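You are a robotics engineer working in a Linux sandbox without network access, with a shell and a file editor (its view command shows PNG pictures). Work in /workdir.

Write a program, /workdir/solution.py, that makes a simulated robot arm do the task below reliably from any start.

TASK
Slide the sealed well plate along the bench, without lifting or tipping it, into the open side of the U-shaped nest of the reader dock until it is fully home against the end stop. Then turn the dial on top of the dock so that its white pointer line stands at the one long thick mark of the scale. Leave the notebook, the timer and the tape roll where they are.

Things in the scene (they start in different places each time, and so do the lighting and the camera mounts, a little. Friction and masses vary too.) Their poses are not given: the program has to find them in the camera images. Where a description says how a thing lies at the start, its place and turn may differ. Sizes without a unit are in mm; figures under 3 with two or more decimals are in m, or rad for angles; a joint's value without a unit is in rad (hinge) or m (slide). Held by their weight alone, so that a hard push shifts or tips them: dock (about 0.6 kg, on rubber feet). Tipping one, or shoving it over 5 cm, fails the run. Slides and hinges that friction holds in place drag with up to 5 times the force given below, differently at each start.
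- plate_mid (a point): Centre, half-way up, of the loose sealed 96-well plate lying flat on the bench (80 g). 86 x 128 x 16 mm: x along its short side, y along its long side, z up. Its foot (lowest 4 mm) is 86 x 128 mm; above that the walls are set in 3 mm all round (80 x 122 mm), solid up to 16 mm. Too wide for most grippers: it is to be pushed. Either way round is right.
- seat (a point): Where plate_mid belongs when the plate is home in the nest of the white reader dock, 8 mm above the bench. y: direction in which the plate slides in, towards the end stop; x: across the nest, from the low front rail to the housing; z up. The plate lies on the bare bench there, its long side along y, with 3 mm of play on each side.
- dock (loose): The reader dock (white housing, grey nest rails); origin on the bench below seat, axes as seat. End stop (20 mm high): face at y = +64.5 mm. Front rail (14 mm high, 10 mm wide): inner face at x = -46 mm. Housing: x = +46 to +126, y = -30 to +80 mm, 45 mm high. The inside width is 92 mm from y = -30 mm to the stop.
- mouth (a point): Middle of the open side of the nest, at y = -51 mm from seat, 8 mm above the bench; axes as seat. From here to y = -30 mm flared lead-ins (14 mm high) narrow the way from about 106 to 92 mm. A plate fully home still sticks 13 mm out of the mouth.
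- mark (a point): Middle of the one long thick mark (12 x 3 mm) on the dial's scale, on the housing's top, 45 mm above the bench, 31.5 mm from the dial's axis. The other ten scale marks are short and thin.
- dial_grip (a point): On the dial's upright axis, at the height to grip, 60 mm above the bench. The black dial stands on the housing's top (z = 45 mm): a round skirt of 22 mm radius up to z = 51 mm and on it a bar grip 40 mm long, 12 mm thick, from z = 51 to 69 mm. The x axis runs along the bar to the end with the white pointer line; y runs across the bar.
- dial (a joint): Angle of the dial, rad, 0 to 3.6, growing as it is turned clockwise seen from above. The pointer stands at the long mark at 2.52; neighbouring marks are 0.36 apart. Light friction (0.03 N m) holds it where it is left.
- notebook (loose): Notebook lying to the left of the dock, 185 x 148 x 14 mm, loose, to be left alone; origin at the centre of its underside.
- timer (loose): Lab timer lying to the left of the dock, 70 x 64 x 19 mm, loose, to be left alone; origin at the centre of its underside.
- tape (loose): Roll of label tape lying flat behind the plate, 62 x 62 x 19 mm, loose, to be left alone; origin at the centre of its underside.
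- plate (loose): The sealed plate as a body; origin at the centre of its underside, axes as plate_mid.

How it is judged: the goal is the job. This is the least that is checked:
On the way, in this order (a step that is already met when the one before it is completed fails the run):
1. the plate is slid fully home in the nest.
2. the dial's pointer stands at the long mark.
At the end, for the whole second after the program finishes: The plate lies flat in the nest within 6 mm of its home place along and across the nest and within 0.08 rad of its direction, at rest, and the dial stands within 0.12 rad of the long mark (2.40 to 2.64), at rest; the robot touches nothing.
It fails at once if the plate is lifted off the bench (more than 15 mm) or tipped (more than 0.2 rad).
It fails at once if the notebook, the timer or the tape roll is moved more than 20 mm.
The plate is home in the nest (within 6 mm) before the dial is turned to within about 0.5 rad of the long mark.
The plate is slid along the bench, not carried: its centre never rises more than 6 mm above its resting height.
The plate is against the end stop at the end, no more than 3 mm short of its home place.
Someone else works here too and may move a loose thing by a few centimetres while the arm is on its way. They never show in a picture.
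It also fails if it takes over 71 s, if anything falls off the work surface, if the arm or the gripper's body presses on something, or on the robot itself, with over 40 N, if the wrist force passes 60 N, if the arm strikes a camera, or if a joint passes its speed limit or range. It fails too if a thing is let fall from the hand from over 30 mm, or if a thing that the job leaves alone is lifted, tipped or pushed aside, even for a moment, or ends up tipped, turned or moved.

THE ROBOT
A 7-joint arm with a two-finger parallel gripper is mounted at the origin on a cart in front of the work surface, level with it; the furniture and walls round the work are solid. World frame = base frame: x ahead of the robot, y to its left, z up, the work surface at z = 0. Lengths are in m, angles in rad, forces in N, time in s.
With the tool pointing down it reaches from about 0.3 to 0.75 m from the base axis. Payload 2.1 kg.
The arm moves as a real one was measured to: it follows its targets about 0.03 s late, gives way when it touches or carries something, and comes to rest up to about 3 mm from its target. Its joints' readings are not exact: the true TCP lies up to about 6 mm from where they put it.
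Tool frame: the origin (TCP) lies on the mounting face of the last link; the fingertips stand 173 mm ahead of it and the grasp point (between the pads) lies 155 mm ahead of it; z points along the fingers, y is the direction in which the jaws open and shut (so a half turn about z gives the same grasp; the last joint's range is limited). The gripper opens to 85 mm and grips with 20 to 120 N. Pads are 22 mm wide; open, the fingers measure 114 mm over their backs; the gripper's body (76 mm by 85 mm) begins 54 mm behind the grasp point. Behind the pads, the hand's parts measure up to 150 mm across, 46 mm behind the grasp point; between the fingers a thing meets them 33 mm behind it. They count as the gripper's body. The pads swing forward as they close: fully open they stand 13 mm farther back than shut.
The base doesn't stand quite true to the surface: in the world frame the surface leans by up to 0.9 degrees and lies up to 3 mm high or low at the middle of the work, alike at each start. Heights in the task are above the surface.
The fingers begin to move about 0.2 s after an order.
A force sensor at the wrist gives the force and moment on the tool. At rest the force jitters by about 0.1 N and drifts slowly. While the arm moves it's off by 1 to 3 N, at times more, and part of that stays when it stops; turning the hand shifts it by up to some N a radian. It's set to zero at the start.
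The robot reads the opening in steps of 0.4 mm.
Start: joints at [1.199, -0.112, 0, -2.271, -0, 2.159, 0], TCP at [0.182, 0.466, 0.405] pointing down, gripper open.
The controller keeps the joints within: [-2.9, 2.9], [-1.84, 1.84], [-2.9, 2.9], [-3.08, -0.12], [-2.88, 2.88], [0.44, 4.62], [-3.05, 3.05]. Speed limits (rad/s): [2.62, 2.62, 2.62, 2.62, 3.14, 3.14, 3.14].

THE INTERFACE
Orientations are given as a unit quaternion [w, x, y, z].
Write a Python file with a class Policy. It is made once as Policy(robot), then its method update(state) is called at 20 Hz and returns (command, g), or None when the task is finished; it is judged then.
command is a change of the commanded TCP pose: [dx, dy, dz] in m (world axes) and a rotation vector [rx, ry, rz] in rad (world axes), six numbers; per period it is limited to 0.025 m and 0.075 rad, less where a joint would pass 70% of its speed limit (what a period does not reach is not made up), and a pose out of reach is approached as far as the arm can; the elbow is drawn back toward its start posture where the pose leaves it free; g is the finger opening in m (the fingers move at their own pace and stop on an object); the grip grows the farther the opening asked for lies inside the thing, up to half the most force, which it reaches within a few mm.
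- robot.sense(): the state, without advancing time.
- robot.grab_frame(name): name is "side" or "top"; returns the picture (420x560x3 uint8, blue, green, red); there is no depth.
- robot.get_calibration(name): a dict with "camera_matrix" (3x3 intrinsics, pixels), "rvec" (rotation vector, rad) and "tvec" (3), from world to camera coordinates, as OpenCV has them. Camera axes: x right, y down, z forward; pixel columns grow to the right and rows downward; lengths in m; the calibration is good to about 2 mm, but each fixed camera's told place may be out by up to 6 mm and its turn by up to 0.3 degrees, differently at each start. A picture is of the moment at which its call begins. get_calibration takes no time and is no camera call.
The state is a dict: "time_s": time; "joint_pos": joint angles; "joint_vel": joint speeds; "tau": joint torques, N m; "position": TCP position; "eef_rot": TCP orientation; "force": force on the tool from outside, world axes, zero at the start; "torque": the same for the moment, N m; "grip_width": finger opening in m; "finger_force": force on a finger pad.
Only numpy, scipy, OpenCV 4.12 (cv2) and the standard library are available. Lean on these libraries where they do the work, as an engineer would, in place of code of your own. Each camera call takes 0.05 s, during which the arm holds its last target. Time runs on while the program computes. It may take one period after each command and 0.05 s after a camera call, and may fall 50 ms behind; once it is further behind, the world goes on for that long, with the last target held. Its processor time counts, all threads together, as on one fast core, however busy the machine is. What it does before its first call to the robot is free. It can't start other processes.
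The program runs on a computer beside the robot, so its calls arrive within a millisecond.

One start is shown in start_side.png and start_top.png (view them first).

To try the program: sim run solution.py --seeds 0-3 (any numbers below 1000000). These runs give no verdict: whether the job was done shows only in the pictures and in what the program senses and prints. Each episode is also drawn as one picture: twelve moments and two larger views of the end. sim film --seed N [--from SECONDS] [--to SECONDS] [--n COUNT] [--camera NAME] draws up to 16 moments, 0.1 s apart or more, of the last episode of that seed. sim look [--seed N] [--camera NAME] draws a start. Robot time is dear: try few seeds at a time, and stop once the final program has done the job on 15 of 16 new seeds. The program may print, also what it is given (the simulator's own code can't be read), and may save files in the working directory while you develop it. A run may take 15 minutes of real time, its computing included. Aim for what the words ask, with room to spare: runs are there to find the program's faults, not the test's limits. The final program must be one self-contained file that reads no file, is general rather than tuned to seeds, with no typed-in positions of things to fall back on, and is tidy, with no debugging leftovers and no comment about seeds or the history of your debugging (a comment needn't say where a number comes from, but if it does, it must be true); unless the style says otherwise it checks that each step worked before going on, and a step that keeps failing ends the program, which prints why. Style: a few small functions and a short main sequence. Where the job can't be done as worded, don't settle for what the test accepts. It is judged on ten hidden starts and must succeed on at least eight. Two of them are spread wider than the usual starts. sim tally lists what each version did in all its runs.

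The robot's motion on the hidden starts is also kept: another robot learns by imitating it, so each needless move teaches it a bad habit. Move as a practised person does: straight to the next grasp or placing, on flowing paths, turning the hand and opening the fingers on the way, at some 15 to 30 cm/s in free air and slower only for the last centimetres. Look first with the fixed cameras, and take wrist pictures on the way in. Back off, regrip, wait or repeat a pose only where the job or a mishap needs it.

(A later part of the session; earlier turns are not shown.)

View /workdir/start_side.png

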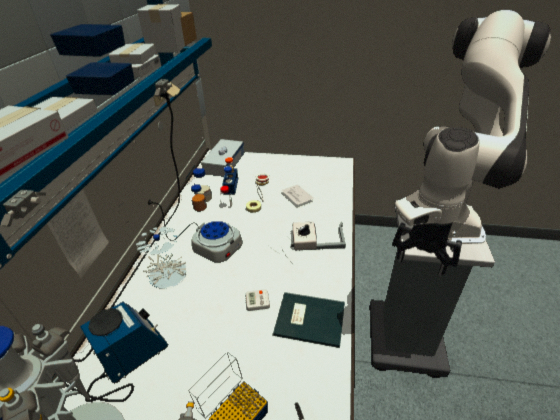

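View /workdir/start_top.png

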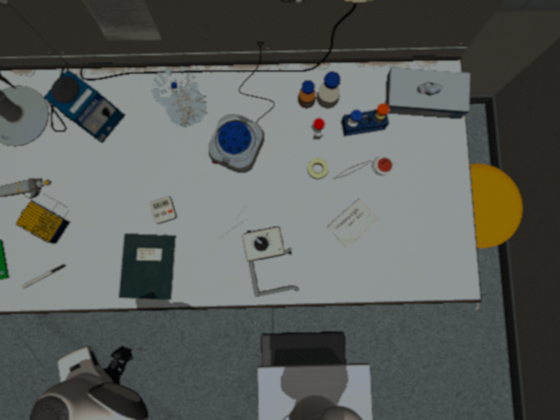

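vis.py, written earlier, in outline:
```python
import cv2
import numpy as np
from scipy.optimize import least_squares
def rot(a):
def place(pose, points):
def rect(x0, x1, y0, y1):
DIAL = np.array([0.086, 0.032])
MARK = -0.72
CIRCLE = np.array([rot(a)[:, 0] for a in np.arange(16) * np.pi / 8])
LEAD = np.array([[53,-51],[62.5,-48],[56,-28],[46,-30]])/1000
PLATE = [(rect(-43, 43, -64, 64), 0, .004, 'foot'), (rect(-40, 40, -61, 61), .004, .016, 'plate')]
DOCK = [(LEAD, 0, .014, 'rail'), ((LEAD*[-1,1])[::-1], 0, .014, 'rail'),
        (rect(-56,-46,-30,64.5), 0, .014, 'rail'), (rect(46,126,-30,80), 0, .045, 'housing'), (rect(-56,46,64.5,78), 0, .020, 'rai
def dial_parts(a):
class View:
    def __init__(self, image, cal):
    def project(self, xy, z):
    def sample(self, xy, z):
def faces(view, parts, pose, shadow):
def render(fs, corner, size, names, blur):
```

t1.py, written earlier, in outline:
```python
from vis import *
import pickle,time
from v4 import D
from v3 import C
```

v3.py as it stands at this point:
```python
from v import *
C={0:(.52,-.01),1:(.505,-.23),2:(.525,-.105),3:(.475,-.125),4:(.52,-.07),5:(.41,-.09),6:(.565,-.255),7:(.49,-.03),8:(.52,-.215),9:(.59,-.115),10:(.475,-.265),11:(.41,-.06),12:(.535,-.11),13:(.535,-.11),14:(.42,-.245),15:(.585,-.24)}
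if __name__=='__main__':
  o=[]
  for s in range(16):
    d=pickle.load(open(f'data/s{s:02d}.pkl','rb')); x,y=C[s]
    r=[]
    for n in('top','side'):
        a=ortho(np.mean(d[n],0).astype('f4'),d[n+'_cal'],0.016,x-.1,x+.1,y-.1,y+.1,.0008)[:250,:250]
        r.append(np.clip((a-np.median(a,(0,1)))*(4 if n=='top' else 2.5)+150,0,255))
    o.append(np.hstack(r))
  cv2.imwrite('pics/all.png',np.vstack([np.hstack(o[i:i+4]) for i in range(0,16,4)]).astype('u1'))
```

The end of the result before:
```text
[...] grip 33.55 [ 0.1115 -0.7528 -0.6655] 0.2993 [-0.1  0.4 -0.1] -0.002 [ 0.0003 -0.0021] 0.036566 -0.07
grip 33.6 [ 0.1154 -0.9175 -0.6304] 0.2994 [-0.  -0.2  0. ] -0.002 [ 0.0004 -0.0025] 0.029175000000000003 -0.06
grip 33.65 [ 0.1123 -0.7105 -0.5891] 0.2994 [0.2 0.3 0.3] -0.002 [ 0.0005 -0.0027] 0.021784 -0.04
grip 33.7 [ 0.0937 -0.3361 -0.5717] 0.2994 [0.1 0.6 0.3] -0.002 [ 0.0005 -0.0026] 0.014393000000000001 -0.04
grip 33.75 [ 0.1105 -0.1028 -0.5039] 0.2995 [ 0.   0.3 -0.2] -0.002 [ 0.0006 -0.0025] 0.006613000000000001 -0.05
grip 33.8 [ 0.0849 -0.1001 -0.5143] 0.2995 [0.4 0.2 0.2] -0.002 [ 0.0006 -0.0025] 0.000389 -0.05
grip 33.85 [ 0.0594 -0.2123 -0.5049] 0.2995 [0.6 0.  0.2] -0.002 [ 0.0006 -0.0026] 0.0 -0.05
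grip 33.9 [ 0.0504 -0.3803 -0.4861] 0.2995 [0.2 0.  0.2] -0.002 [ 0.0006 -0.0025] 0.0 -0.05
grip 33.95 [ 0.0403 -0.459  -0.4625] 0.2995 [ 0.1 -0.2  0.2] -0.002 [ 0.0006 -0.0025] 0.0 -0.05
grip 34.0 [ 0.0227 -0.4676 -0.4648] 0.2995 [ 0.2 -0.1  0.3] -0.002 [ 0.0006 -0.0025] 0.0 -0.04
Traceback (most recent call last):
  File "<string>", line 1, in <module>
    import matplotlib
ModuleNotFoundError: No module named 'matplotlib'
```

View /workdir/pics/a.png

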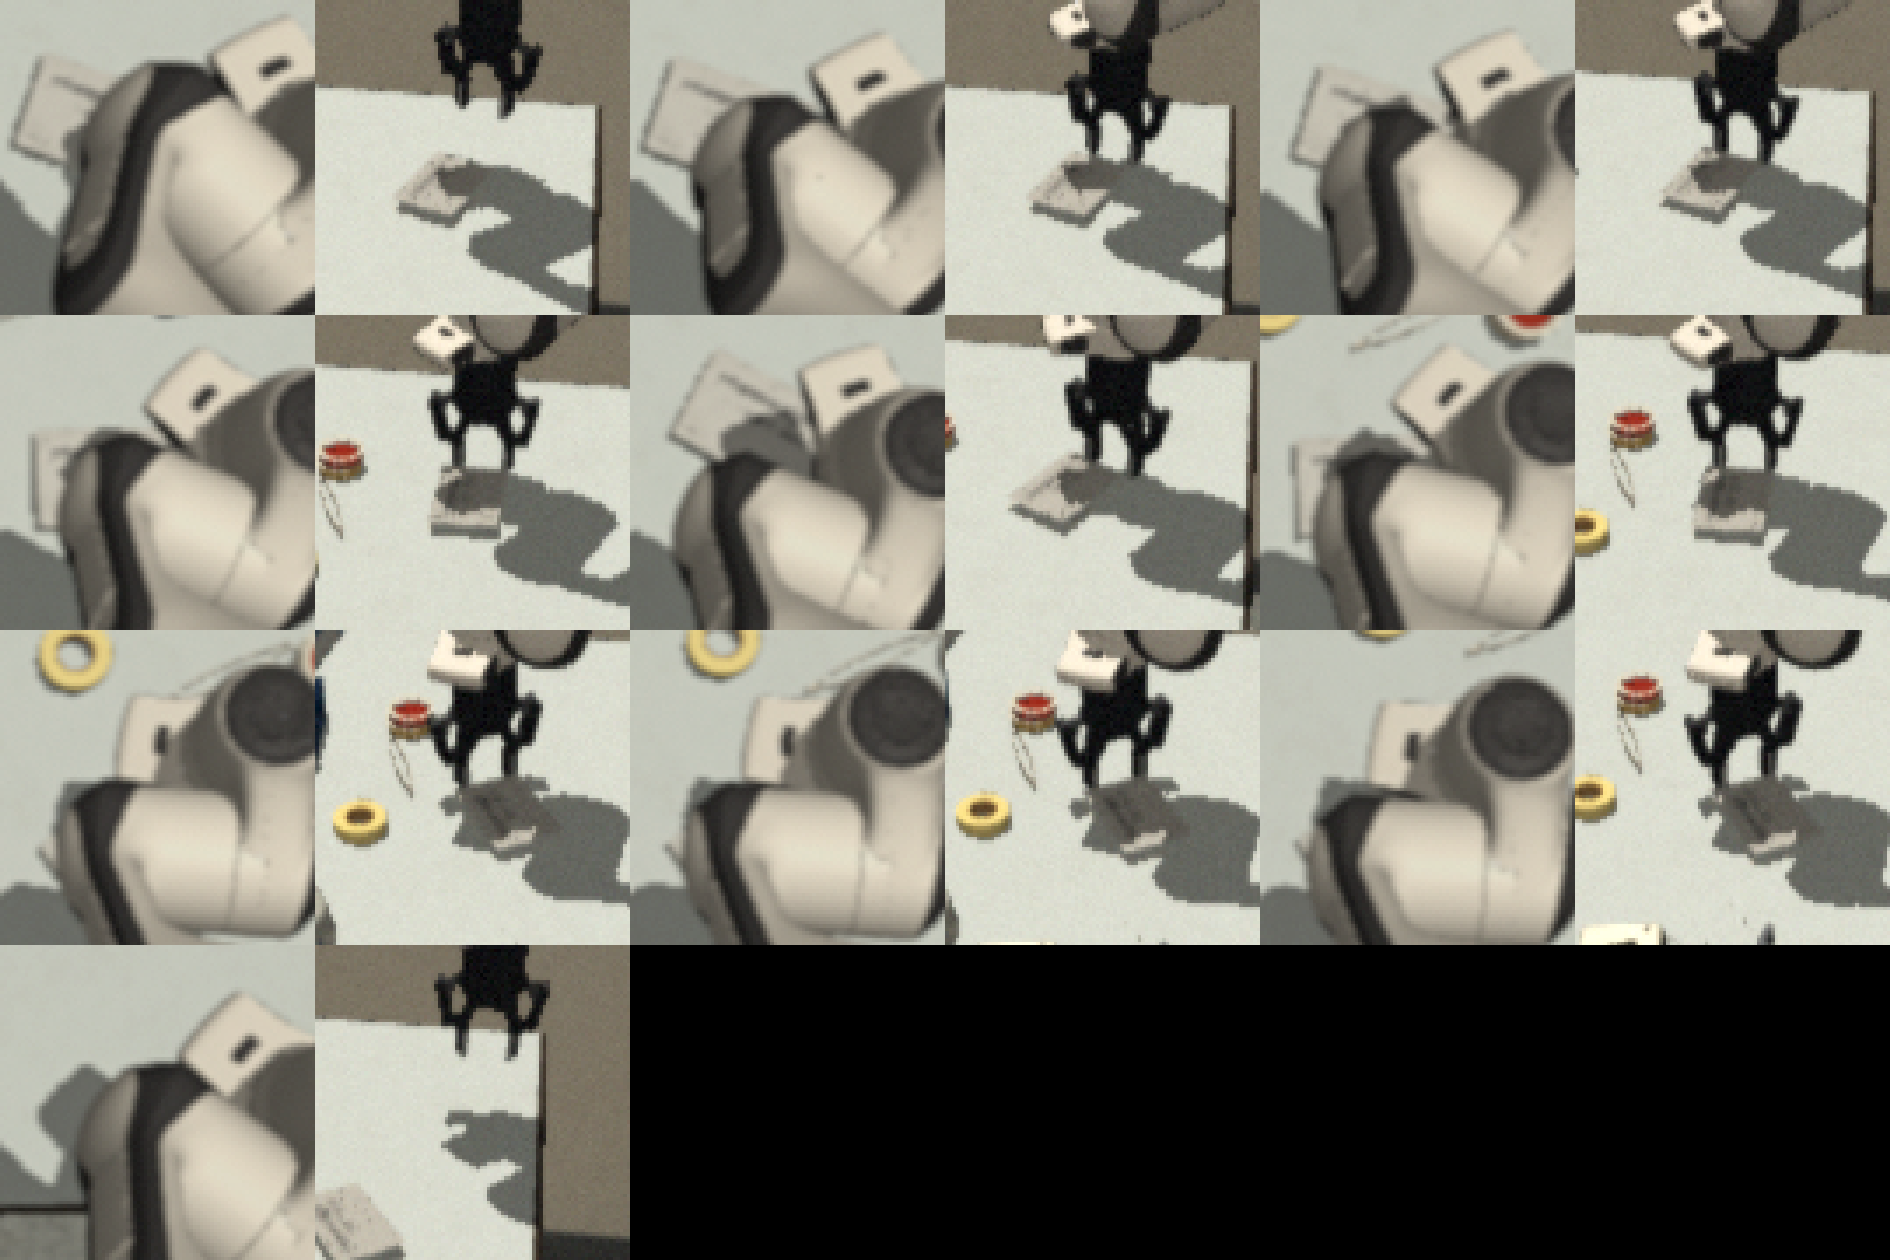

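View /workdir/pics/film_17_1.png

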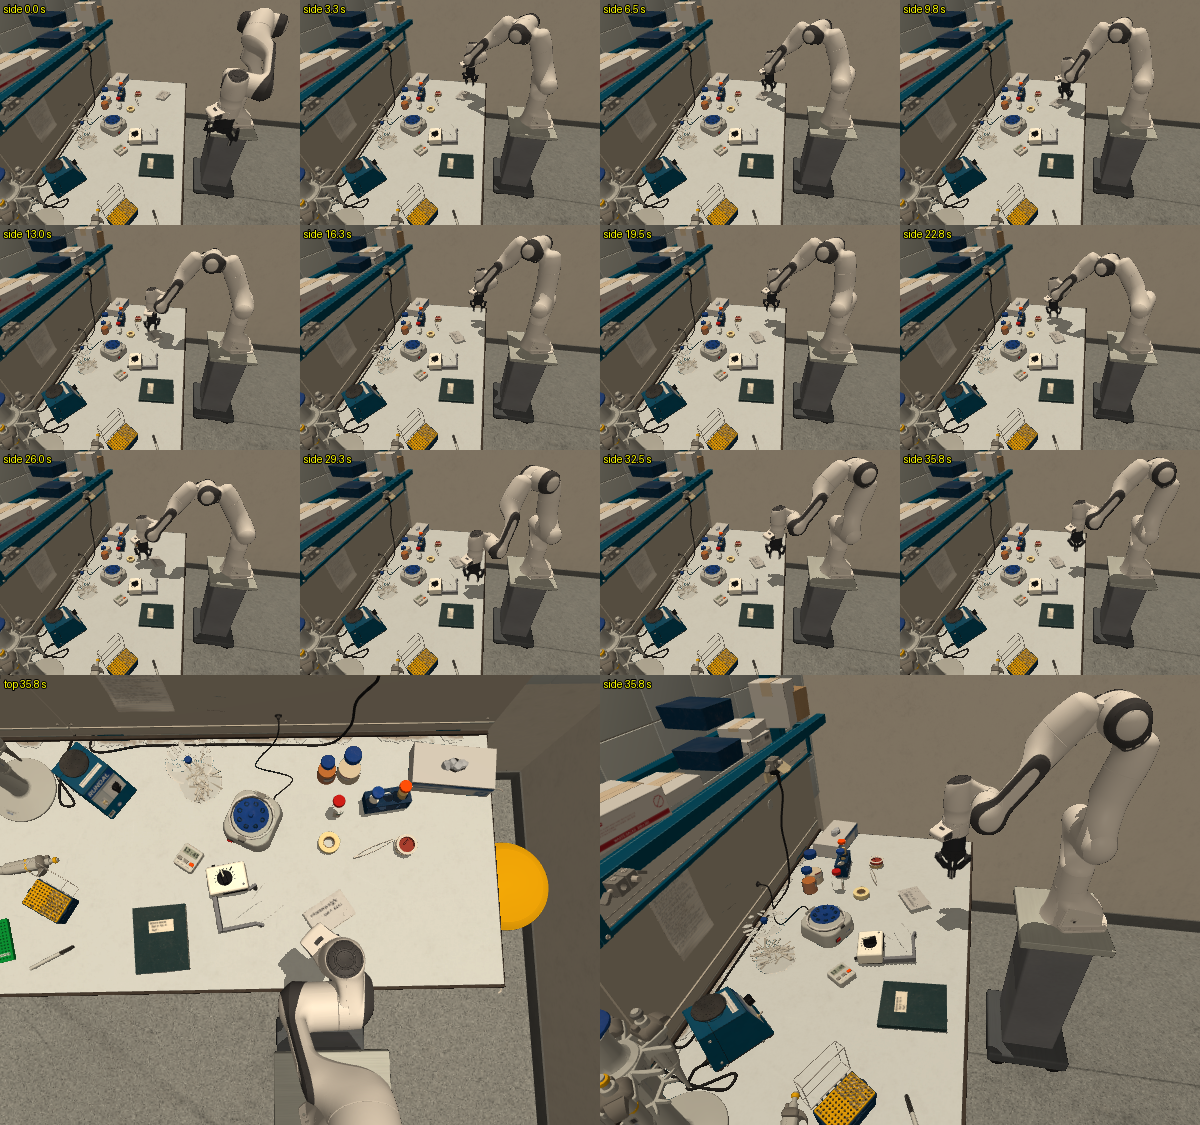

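```bash
cd /workdir; cat > a2.py <<'E'
import pickle,numpy as np,cv2
from vis import *
from t1 import tile
from v3 import C
np.set_printoptions(precision=0,suppress=True,linewidth=200)
log,fr,cal=pickle.load(open('data/exp1.pk','rb'))
L=[]
def add(im,u):
    a=im[u[1]-35:u[1]+35,u[0]-35:u[0]+35].astype('f4'); l=np.log(a+15)
    f=l[...,2]-l[...,1]; g=l[...,2]-l[...,0]
    L.append(np.hstack([a]+[np.dstack([128+(h-np.median(h))*900]*3) for h in(f,g)]))
    return a
for t,st,a,b in fr[1:9]:
    v=View(b,cal['side']); add(b,v.project(st['position'][:2]+[0,.07],0.01).astype(int))
for s in range(16):
    d=pickle.load(open(f'data/s{s:02d}.pkl','rb')); v=View(d['side'][0],d['side_cal'])
    a=add(d['side'][0],v.project(np.array(C[s]),.01).astype(int)); print(s,np.median(a,(0,1)),np.median(a[30:37,31:39],(0,1)))
tile(L,'pics/a.png',4,2.4)
E
python3 a2.py
```

View /workdir/pics/a.png

```text
0 [164. 166. 158.] [134. 139. 138.]
1 [171. 183. 181.] [140. 152. 158.]
2 [173. 175. 166.] [133. 138. 137.]
3 [171. 173. 168.] [131. 136. 136.]
4 [179. 178. 173.] [146. 153. 155.]
5 [214. 213. 208.] [174. 188. 196.]
6 [182. 177. 170.] [144. 142. 142.]
7 [221. 223. 212.] [184. 189. 187.]
8 [188. 203. 195.] [150. 168. 174.]
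9 [210. 213. 207.] [179. 184. 185.]
10 [158. 168. 166.] [130. 140. 143.]
11 [148. 150. 145.] [127. 131. 132.]
12 [215. 216. 206.] [173. 177. 176.]
13 [198. 198. 189.] [152. 155. 155.]
14 [156. 162. 159.] [125. 134. 136.]
15 [187. 186. 180.] [149. 156. 156.]
```

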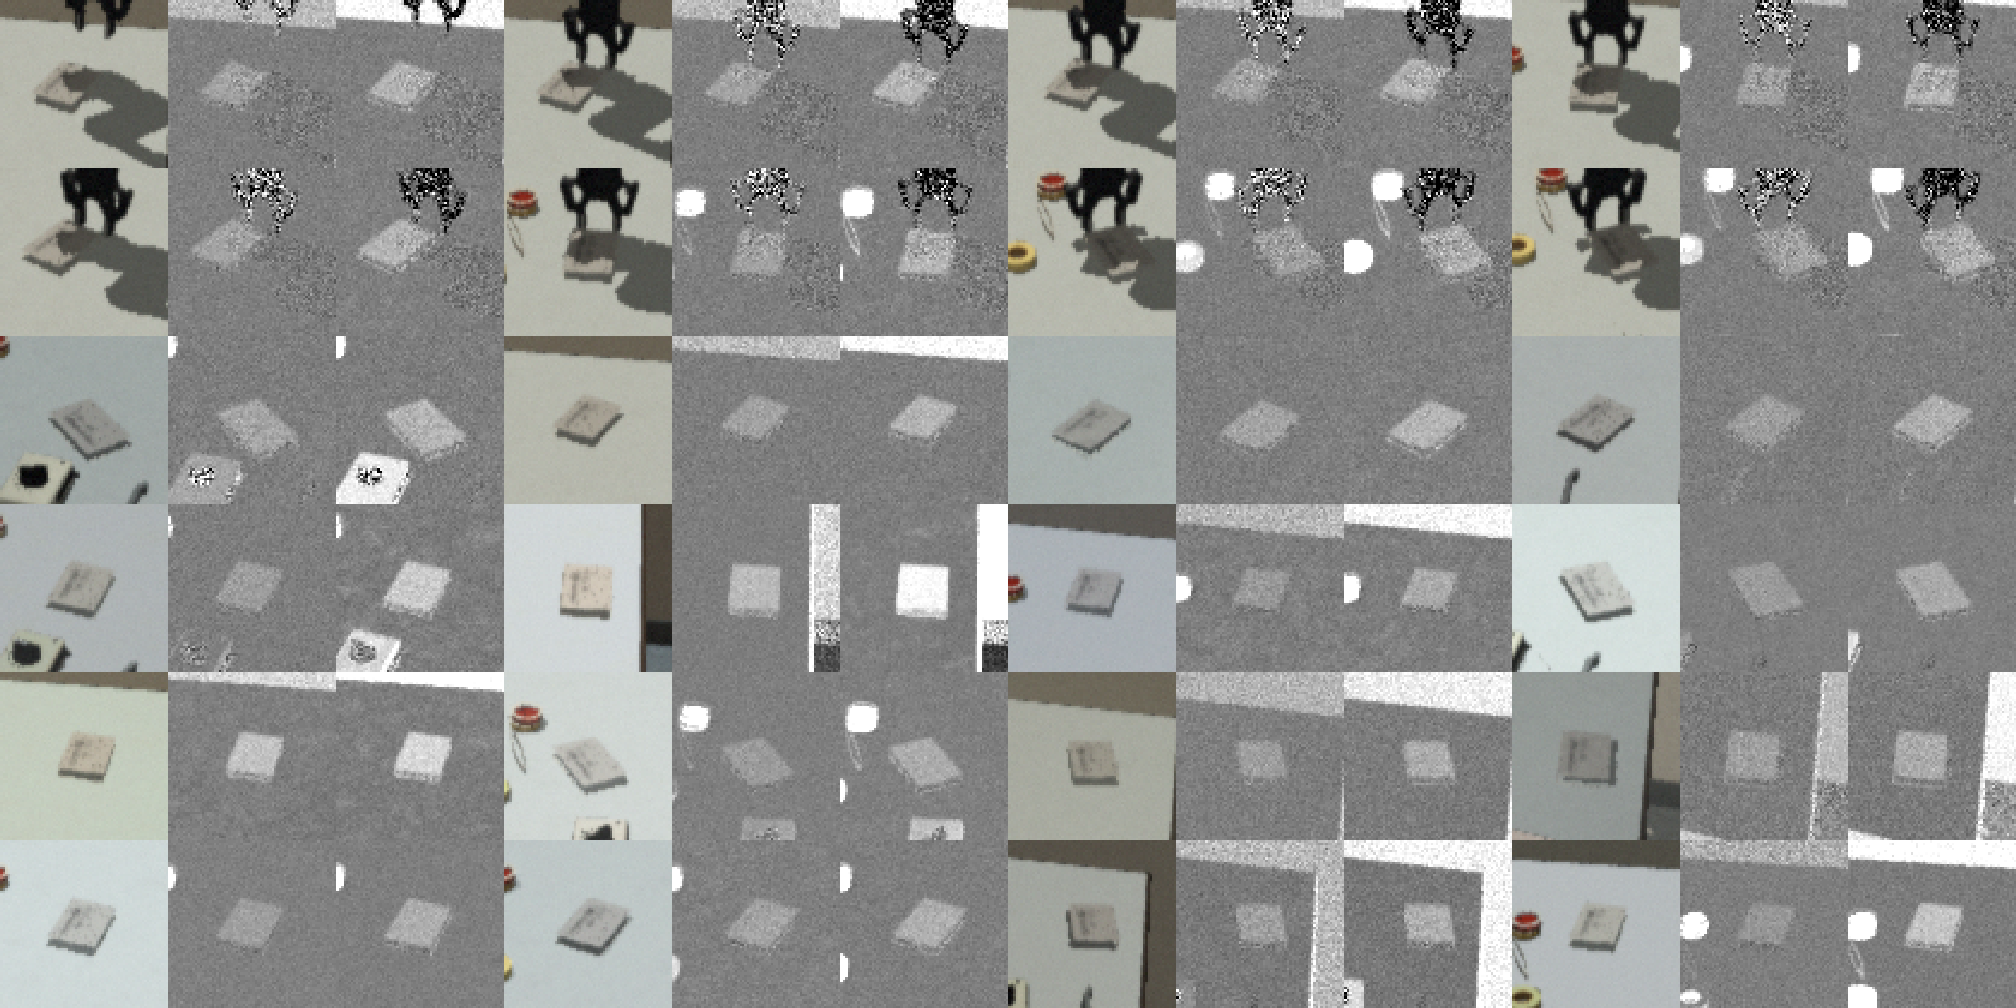

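```bash
cd /workdir; cat > p_head.py <<'E'
"""Push a well plate into the reader dock's nest, then set the dock's dial.

The plate is pushed with two fingertips side by side, along curves on which it
stays square against them. The side camera follows it by its colour.

A thing's pose is (x, y, yaw). The hand's pose is (x, y, z, yaw): the point
between its shut fingertips, z above the bench, yaw of the tool's x axis.
"""
import cv2
import numpy as np
from scipy.interpolate import BSpline
from scipy.ndimage import map_coordinates
from scipy.optimize import differential_evolution
from scipy.spatial.transform import Rotation

cv2.setNumThreads(1)


class Failure(Exception):
    """The job cannot go on; the message says why."""


# ---------------------------------------------------------------- geometry

def wrap(angle, period=2 * np.pi):
    return (angle + period / 2) % period - period / 2


def turned(points, yaw):
    points = np.asarray(points, float)
    x, y, c, s = points[..., 0], points[..., 1], np.cos(yaw), np.sin(yaw)
    return np.stack([c * x - s * y, s * x + c * y], -1)


def to_world(pose, points):
    return turned(points, pose[..., 2]) + pose[..., :2]


def to_local(pose, points):
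    return turned(points - pose[..., :2], -pose[..., 2])


def box_mm(x0, x1, y0, y1):
    return np.array([[x0, y0], [x1, y0], [x1, y1], [x0, y1]]) / 1000


def disc_mm(x, y, radius):
    return (turned([radius, 0], np.arange(16) * np.pi / 8) + [x, y]) / 1000


# Solids are (outline, bottom, top, material), listed in drawing order.
DIAL_AXIS = np.array([0.086, 0.030])
MARK_ANGLE = -0.72  # of the long mark, from the dock's x axis
LEAD_IN = np.array([[53, -51], [62.5, -48], [56, -28], [46, -30]]) / 1000
PLATE = [(box_mm(-43, 43, -64, 64), 0, 0.004, "foot"),
         (box_mm(-40, 40, -61, 61), 0.004, 0.016, "seal")]
DOCK = [(disc_mm(55, -45, 5), 0, 0.002, "black"),
        (disc_mm(-58, -45, 5), 0, 0.002, "black"),
        (LEAD_IN, 0, 0.014, "rail"),
        (LEAD_IN[::-1] * [-1, 1], 0, 0.014, "rail"),
        (box_mm(-56, -46, -30, 64.5), 0, 0.014, "rail"),
        (box_mm(46, 126, -30, 80), 0, 0.043, "housing"),
        (box_mm(-56, 46, 64.5, 76.5), 0, 0.020, "rail")]


def dial_solids(angle):
    """Mark, skirt, bar and pointer, with the pointer at angle from the dock's x."""
    mark, bar = np.r_[DIAL_AXIS, MARK_ANGLE], np.r_[DIAL_AXIS, angle]
    return [(to_world(mark, box_mm(25.5, 37.5, -1, 1)), 0.045, 0.045, "black"),
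            (disc_mm(*DIAL_AXIS * 1000, 22), 0.045, 0.051, "black"),
            (to_world(bar, box_mm(-20, 20, -6, 6)), 0.051, 0.069, "black"),
            (to_world(bar, box_mm(2, 20, -1, 1)), 0.069, 0.069, "pointer")]

E
cat > p_vis.py <<'E'

# ------------------------------------------------------------------ vision

OVERSAMPLE = 3
BLUR_PX = {"top": 0.85, "side": 0.55}
POSE_STEPS = [0.0015, 0.0015, 0.025]


class View:
    """One picture with its projection; shift moves the camera's world in x, y."""

    def __init__(self, robot, name, shift=(0, 0)):
        cal = robot.get_calibration(name)
        rotation = cv2.Rodrigues(np.asarray(cal["rvec"], float))[0]
        self.eye = -rotation.T @ np.ravel(cal["tvec"]) + [*shift, 0]
        self.matrix = cal["camera_matrix"] @ np.c_[rotation, -rotation @ self.eye]
        self.blur = BLUR_PX[name]
        blue, green, red = cv2.split(robot.grab_frame(name).astype(np.float32))
        grey = (blue + green + red) / 3
        patch = np.mgrid[0.35:0.7:0.02, -0.35:0.35:0.02].transpose(1, 2, 0)
        self.grey = grey / np.percentile(self.sample(grey, patch, 0), 65)
        self.light = self.grey ** 2
        # Redness against the bench: it shows the plate in light and shade alike.
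        warmth = (red - 0.7 * blue - 0.3 * green) / (grey + 10)
        self.warmth = (warmth - np.median(self.sample(warmth, patch, 0))) * (self.grey > 0.35)

    def project(self, xy, z):
        p = xy @ self.matrix[:, :2].T + np.multiply.outer(z, self.matrix[:, 2]) + self.matrix[:, 3]
        return (p[..., :2] / p[..., 2:]).astype(np.float32)

    def sample(self, image, xy, z):
        return cv2.remap(image, self.project(xy, z), None, cv2.INTER_LINEAR)

    def polygons(self, solids, pose, shadow=None):
        """The solids' visible faces as (material, pixel polygon), back to front."""
        shadows, faces = [], []
        for outline, bottom, top, material in solids:
            xy = to_world(pose, outline)
            low, high = self.project(xy, bottom), self.project(xy, top)
            if material in ("black", "pointer"):
                faces.append((material, cv2.convexHull(np.vstack([low, high]))[:, 0]))
                continue
            if shadow is not None:
                cast = self.project(np.vstack([xy, xy + top * shadow]), 0)
                shadows.append(("shadow", cv2.convexHull(cast)[:, 0]))
            for i in range(4):
                edge, sight = xy[i] - xy[i - 1], self.eye[:2] - xy[i]
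                if edge[1] * sight[0] > edge[0] * sight[1]:
                    wall = np.array([low[i - 1], low[i], high[i], high[i - 1]])
                    faces.append((f"{material} wall {i % 2}", wall))
            faces.append((material, high))
        return shadows + faces

    def covered(self, solids, pose):
        """Mask of the pixels that the solids take up, with a rim."""
        mask = np.zeros(self.grey.shape, np.uint8)
        for _, polygon in self.polygons(solids, pose):
            cv2.fillConvexPoly(mask, np.int32(polygon + 0.5), 1)
        return cv2.dilate(mask, None) > 0

    def window(self, polygons, margin=4):
        points = np.vstack([p for material, p in polygons if material != "shadow"])
        low = np.maximum(points.min(0).astype(int) - margin, 0)
        return low, np.minimum(points.max(0).astype(int) + margin + 1, self.grey.shape[::-1])

    def paint(self, polygons, window, levels):
        """Draw the polygons as the camera would, each material at its level."""
        low, high = window
        canvas = np.zeros((high - low)[::-1] * OVERSAMPLE, np.float32)
        for material, polygon in polygons:
            corners = np.int32(((polygon - low + 0.5) * OVERSAMPLE - 0.5) * 16 + 0.5)
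            cv2.fillConvexPoly(canvas, corners, float(levels.get(material, 0)), cv2.LINE_8, 4)
        small = cv2.resize(canvas, high - low, interpolation=cv2.INTER_AREA)
        return cv2.GaussianBlur(small, (5, 5), self.blur)


def search(view, image, solids, levels, guess, reach, turns):
    """Template search within reach (x, y) of guess: the best pose and its score."""
    grid = guess[:2] + np.mgrid[-reach[0]:reach[0]:0.002, -reach[1]:reach[1]:0.002].transpose(1, 2, 0)
    moves = view.project(grid, 0.016) - view.project(guess[:2], 0.016)
    pad = int(np.abs(moves).max()) + 2
    padded = cv2.copyMakeBorder(image, pad, pad, pad, pad, cv2.BORDER_REPLICATE)
    found = []
    for turn in turns:
        polygons = view.polygons(solids, guess + [0, 0, turn])
        low, high = window = view.window(polygons)
        area = padded[low[1]:high[1] + 2 * pad, low[0]:high[0] + 2 * pad]
        scores = cv2.matchTemplate(area, view.paint(polygons, window, levels), cv2.TM_CCOEFF_NORMED)
        _, score, _, (col, row) = cv2.minMaxLoc(cv2.remap(scores, moves + pad, None, cv2.INTER_CUBIC))
        found.append((np.r_[grid[row, col], guess[2] + turn], score))
    return max(found, key=lambda item: item[1])


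def fit(view, image, trust, noise, draw, values, steps, rounds):
    """Refine the leading values until draw(values) matches the image.

    Each material's level is fitted too. Returns the values and the misfit.
    """
    values = np.array(values, float)
    low, high = window = view.window(draw(values))
    seen, trust = (a[low[1]:high[1], low[0]:high[0]].ravel() for a in (image, trust))
    weight = trust
    for _ in range(rounds):
        polygons = draw(values)
        materials = sorted({material for material, _ in polygons})
        cover = np.array([view.paint(polygons, window, {m: 1}).ravel() for m in materials]
                         + [np.ones_like(seen)])
        for _ in range(2):
            levels = damped_solve(cover, seen, weight, 0.1)
            error = seen - levels @ cover
            weight = trust / (1 + (error / noise) ** 2)
        painted = levels[:-1] @ cover[:-1]
        levels = dict(zip(materials, levels))
        slopes = np.array([view.paint(draw(values + step), window, levels).ravel() - painted
                           for step in np.eye(len(steps), len(values)) * np.c_[steps]])
        if steps:
            change = damped_solve(slopes, error, weight, 0.1 * noise ** 2)
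            values[:len(steps)] += np.clip(1.4 * change, -3, 3) * steps
    return values, np.average(np.log1p((error / noise) ** 2), weights=trust)


def damped_solve(rows, target, weight, damping):
    weighted = rows * weight
    return np.linalg.solve(weighted @ rows.T + damping * np.eye(len(rows)), weighted @ target)


DOCK_LEVELS = {"black": -0.9, "rail": -0.55, "rail wall 0": -0.75, "rail wall 1": -0.75,
               "housing": 0.1, "housing wall 0": -0.5, "housing wall 1": -0.5}


def search_dock(view, guess, reach, turns, pointer=0.0):
    pose, score = search(view, view.light, DOCK + dial_solids(pointer), DOCK_LEVELS, guess, reach, turns)
    if score < 0.45:
        raise Failure("the dock is not to be seen")
    return pose


def fit_dock(view, values, steps, rounds):
    """values: pose, pointer angle, and the shadow's x and y run per unit height."""
    def draw(v):
        return view.polygons(DOCK + dial_solids(v[3]), v[:3], v[4:])
    return fit(view, view.light, np.ones_like(view.light), 0.15, draw, values, steps, rounds)


def read_dock(top, pose, shadow=None):
    """The dock's pose, pointer angle and shadow, from above and a rough pose."""
    values = np.r_[pose, 0, (0, 0) if shadow is None else shadow]
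    values = fit_dock(top, values, POSE_STEPS, 2)[0]
    angles = np.arange(-2.2, 2.2, 0.05)
    rays = DIAL_AXIS + turned(np.linspace([0.006, 0], [0.014, 0], 5), angles[:, None])
    values[3] = angles[top.sample(top.light, to_world(values[:3], rays), 0.069).mean(1).argmax()]
    if shadow is None:
        trials = [np.r_[values[:4], x, y] for x in (-0.4, 0, 0.4) for y in (-0.4, 0, 0.4)]
        values = min(trials, key=lambda v: fit_dock(top, v, [], 1)[1])
    return fit_dock(top, values, POSE_STEPS + [0.08, 0.08, 0.08], 6)[0]


def find_plate(side, dock, guess, reach, turns):
    """The plate's pose near guess in the side picture, or None if it is not there."""
    trust = np.minimum(side.light, 1) * (side.grey > 0.35) * ~side.covered(DOCK + dial_solids(0), dock)
    trust *= cv2.blur(side.warmth, (3, 3)) < 0.22
    warmth = np.clip(side.warmth, -0.1, 0.2) * (trust > 0)
    pose, score = search(side, cv2.GaussianBlur(warmth, (3, 3), 0), PLATE, {"seal": 1}, guess, reach, turns)
    DEBUG.append(score)
    if score < 0.5:
        return None
    return fit(side, warmth, trust, 0.05, lambda v: side.polygons(PLATE, v), pose, POSE_STEPS, 6)[0]
DEBUG=[]
E
cat p_head.py p_vis.py > vis2.py
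cat > t2.py <<'E'
from vis2 import *
import pickle,time
from t1 import tile
np.set_printoptions(precision=4,suppress=True,linewidth=200)
class R:
    def __init__(s,im,cal): s.im=im;s.cal=cal
    def get_calibration(s,n): return s.cal[n]
    def grab_frame(s,n): return s.im[n]
def over(v,img,solids,pose,h=22,z=8):
    u=v.project(pose[:2],.01).astype(int)-h
    a=cv2.resize(np.clip(img[u[1]:u[1]+2*h,u[0]:u[0]+2*h],0,255).astype('u1'),None,fx=z,fy=z,interpolation=cv2.INTER_NEAREST)
    if a.ndim==2:a=np.dstack([a]*3)
    for m,p in v.polygons(solids,pose): cv2.polylines(a,[np.int32((p-u+.5)*z)],True,(0,0,255))
    return a
if __name__=='__main__':
  L=[];res={}
  for s in range(16):
    d=pickle.load(open(f'data/s{s:02d}.pkl','rb')); out=[]
    for k in (0,1):
      r=R({n:d[n][k] for n in('top','side')},{n:d[n+'_cal'] for n in('top','side')})
      t=[time.process_time()]
      top=View(r,'top');side=View(r,'side');t.append(time.process_time())
      p=search_dock(top,np.array([.5,.15,0]),(.17,.3),np.arange(-.7,.71,.1));t.append(time.process_time())
      v=read_dock(top,p);t.append(time.process_time())
      q=search_dock(side,v[:3],(.02,.02),[0],v[3])
      q=fit_dock(side,np.r_[q,v[3:]],POSE_STEPS,5)[0];t.append(time.process_time())
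      pl=find_plate(side,q[:3],np.array([.52,-.1,0]),(.18,.3),np.arange(-1.5,1.6,.2));t.append(time.process_time())
      pl2=find_plate(side,q[:3],pl,(.01,.01),[-.1,0,.1]);t.append(time.process_time())
      if k==0: print(s,v,'coarse',p-v[:3],'side',q[:3]-v[:3],pl2,pl-pl2,np.array(DEBUG[-2:]).round(2),(np.diff(t)*1e3).astype(int)); a=np.r_[v[:4],q[:3],pl2]; res[s]=(v,q,pl2); L.append(over(side,side.warmth*900+80,PLATE,pl2))
      else: print('      rep',(np.r_[v[:4],q[:3],pl2]-a)*1e3)
  pickle.dump(res,open('data/start.pk','wb'))
  log,fr,cal=pickle.load(open('data/exp1.pk','rb'))
  for t,st,a,b in fr[1:11]:
    side=View(R({'side':b},cal),'side'); M=Rotation.from_quat(st['eef_rot'],scalar_first=True).as_matrix()
    h=np.r_[(st['position']+M[:,2]*.173)[:2],np.arctan2(M[1,0],M[0,0])-np.pi/2]
    g=np.r_[to_world(h,[0,.072]),h[2]] if t!='hov' else pl
    pl=find_plate(side,res[1][1][:3],g,(.03,.03),[-.1,0,.1])
    print(t,pl,to_local(h,pl[:2]),pl[2]-h[2],DEBUG[-1]); L.append(over(side,side.warmth*900+80,PLATE,pl))
  tile(L,'pics/a.png',6,1)
E
OMP_NUM_THREADS=1 python3 t2.py
```

View /workdir/pics/a.png

```text
0 [ 0.487   0.1553 -0.1947  0.1918 -0.0463  0.1881] coarse [-0.001  -0.0013 -0.0053] side [-0.0073  0.0069  0.0105] [0.5138 0.0008 0.7005] [-0.0002 -0.0002  0.0079] [0.93 0.96] [122 117 297 100  81  31]
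      rep [-0.0141 -0.0159 -0.1121  1.919   0.0021 -0.0617 -0.1099 -0.7732  0.8979  6.877 ]
1 [ 0.5491  0.2508  0.1715  0.1185 -0.1994  0.1816] coarse [-0.0011 -0.0008  0.0285] side [ 0.0029 -0.0133 -0.0009] [ 0.5103 -0.2397 -0.3642] [-0.0004  0.0001 -0.0002] [0.95 0.97] [ 21 134 339  97 102  32]
      rep [-0.0592  0.0001 -0.3512 17.7077 -0.0124  0.0382 -0.0355  0.5861  0.0642 13.3524]
2 [ 0.5579  0.2031 -0.1697  0.4188 -0.124  -0.49  ] coarse [ 0.0001 -0.0071  0.0697] side [0.0013 0.0041 0.0213] [ 0.5271 -0.0884 -0.4937] [-0.0002  0.0005  0.0048] [0.96 0.96] [ 12 129 290  86 101  39]
      rep [ 0.0017 -0.0359  0.2195 -3.1797  0.0214 -0.1218 -0.0821 -0.3068  0.3452 -9.4563]
3 [ 0.5484  0.0774  0.0269  0.0504 -0.054  -0.1362] coarse [-0.0004  0.0006 -0.0269] side [ 0.001  -0.0054  0.0085] [ 0.4777 -0.1277 -0.4307] [-0.0008 -0.0006 -0.0067] [0.94 0.95] [ 41 128 208  55  61  24]
      rep [-0.0028 -0.0768  0.0128 19.2418  0.0587 -0.0612 -0.6552 -0.458  -0.1833 -2.9139]
4 [ 0.4774  0.1431 -0.1797 -0.0522 -0.0932  0.1883] coarse [-0.0014  0.0009 -0.0203] side [ 0.0063 -0.0023  0.0231] [ 0.5281 -0.0737 -0.1517] [ 0.0001 -0.0001  0.0026] [0.96 0.97] [  9  72 187 101 103  44]
      rep [ 0.0141  0.0633 -0.8095  2.361   0.0538  0.0882 -0.6165 -0.2581  0.3416  1.6026]
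5 [ 0.4242  0.2134 -0.0987  0.5824  0.1879  0.1809] coarse [-0.0002  0.0006 -0.0013] side [ 0.0016 -0.003   0.0138] [ 0.4154 -0.0916  0.0196] [-0.      0.0001  0.0004] [0.95 0.96] [ 14 142 318  96  96  33]
      rep [ 0.0145 -0.0134  0.0679  7.2643  0.0023  0.0209  0.1296 -0.0134  0.2516 -1.6221]
6 [ 0.4389  0.1053 -0.06    0.0834 -0.2053 -0.0502] coarse [-0.0009  0.0027 -0.04  ] side [-0.0001  0.0019  0.006 ] [ 0.5689 -0.2521 -0.0621] [0.     0.0002 0.0025] [0.92 0.97] [ 12 140 313 103  99  42]
      rep [-0.0217  0.0048  0.0872  8.009  -0.0458  0.0137 -0.3451 -0.3226  0.121  13.5019]
7 [ 0.5357  0.171  -0.1156 -0.0426 -0.1288  0.1868] coarse [-0.0017 -0.001   0.0156] side [-0.0004 -0.0026  0.009 ] [ 0.4952 -0.0333  0.5444] [-0.     -0.     -0.0017] [0.95 0.98] [ 15 136 319 103  92  46]
      rep [ 0.0025 -0.0152  0.191  -0.9756 -0.0016  0.0183  0.2511  0.1    -0.2956 -0.9184]
8 [ 0.5007  0.2038  0.108   0.534  -0.0686  0.1778] coarse [-0.0007  0.0002 -0.008 ] side [-0.0015 -0.0134  0.003 ] [ 0.5224 -0.2298 -0.092 ] [ 0.      0.     -0.0013] [0.98 0.96] [ 13 135 290  92  91  40]
      rep [-0.0201  0.0014 -0.0412 -5.1741  0.0052 -0.0142  0.2456  0.0179 -0.4218  1.2209]
9 [ 0.4533  0.0876  0.0967  0.6669 -0.2736  0.0739] coarse [-0.0013  0.0004  0.0033] side [-0.0052  0.0086  0.014 ] [ 0.5879 -0.0966  0.6531] [ 0.0001 -0.     -0.0033] [0.95 0.96] [ 15 130 235  77  83  38]
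      rep [ 0.0476 -0.2157  1.7852  6.3907  0.0793 -0.0642  1.2321  0.4296 -0.0132 -2.7881]
10 [ 0.5105  0.1556 -0.156   0.2308  0.2496  0.1788] coarse [-0.0005  0.0024 -0.044 ] side [0.0002 0.0029 0.0203] [ 0.4769 -0.2541  0.224 ] [0.0004 0.002  0.0121] [0.94 0.97] [ 15 134 317 103  83  39]
      rep [-0.0161  0.0058 -0.5367 16.0482 -0.0107 -0.0051 -0.3188 -1.2027  3.5369 -3.3553]
11 [ 0.3917  0.2288 -0.195  -0.1139 -0.6226 -0.5635] coarse [-0.0017 -0.0008 -0.005 ] side [ 0.0182 -0.006   0.0248] [ 0.4345 -0.0595  0.0686] [ 0.     -0.      0.0025] [0.96 0.97] [ 16 123 263  78  72  28]
      rep [-0.0887  0.0671 -0.3005 19.132  -0.0057  0.1276 -1.055   0.2854 -0.2899 -2.8401]
12 [ 0.4409  0.2512 -0.1418 -0.1334  0.314  -0.4295] coarse [-0.0009 -0.0012  0.0418] side [ 0.0008 -0.0068  0.0203] [ 0.5441 -0.116  -0.1831] [0.0002 0.0001 0.004 ] [0.97 0.98] [ 12 122 271  91  84  34]
      rep [-0.0043 -0.0265  0.2595  1.196   0.1641 -0.0754  1.2145  0.5806  0.2453  3.8576]
13 [ 0.4414  0.2278 -0.1003 -0.1615 -0.2693 -0.0077] coarse [-0.0014  0.0002  0.0003] side [-0.0079 -0.0081  0.0073] [ 0.5322 -0.1166 -0.3163] [ 0.     -0.0003  0.0009] [0.97 0.97] [ 13 106 269 105 102  42]
      rep [-0.0249  0.0146 -0.3533  7.639  -0.03    0.0115 -0.1801 -0.5323  0.5855 -4.4709]
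14 [ 0.4583  0.0183  0.1295  0.1702  0.2455 -0.0867] coarse [-0.0003 -0.0003 -0.0295] side [ 0.0069 -0.0076  0.0151] [ 0.4241 -0.2506  0.1645] [-0.0002  0.002  -0.0051] [0.94 0.97] [ 13 129 291  85  99  40]
      rep [  0.0753   0.0231  -0.0743 -24.4762  -0.1167  -0.0047  -0.7257  -0.4601   0.3147   4.3608]
15 [ 0.4728  0.2403 -0.1951  0.2552 -0.0425  0.2487] coarse [-0.0008 -0.0003 -0.0049] side [-0.0025 -0.0032  0.014 ] [ 0.587  -0.2407 -0.0766] [-0.     -0.0001 -0.0011] [0.97 0.98] [ 13 123 194  52  52  31]
      rep [ -0.0246   0.0544  -0.1491 -52.3702  -0.3347   0.3646  -1.7857  -0.3168   0.1813   4.4512]
hover [ 0.5116 -0.2393 -0.3473] [0.0098 0.0827] -0.0010367861744503548 0.9549675583839417
down [ 0.51   -0.2397 -0.3462] [0.0068 0.0816] -0.001813256036138855 0.9567168951034546
A [ 0.5173 -0.2165 -0.329 ] [0.0071 0.0674] 0.015385436082703152 0.9428631067276001
(0.5, 7, 0.05) [ 0.5488 -0.1675  0.0048] [0.0033 0.0678] -0.0012007010565672936 0.9185436367988586
(-0.8, -12, 0.04) [ 0.538  -0.1307 -0.5097] [0.0203 0.0662] -0.0364127699403084 0.9558531045913696
(1.0, 12, 0.04) [ 0.5707 -0.0911  0.0269] [-0.0016  0.0692] 0.021251386555762093 0.9186934232711792
(0.3, 14, 0.04) [ 0.5696 -0.0497  0.5771] [-0.0032  0.0701] 0.010520859999602172 0.8964011669158936
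(0, 0, 0.02) [ 0.5595 -0.0341  0.5706] [-0.0025  0.0695] 0.004943739653812784 0.8904681205749512
(-0.3, 0, 0.04) [ 0.5294 -0.0055  0.5574] [-0.0003  0.0696] -0.008763020080795325 0.8961250185966492
hov [ 0.5297 -0.0075  0.5735] [0.1298 0.2749] 0.5757639916322398 0.9714908003807068
```

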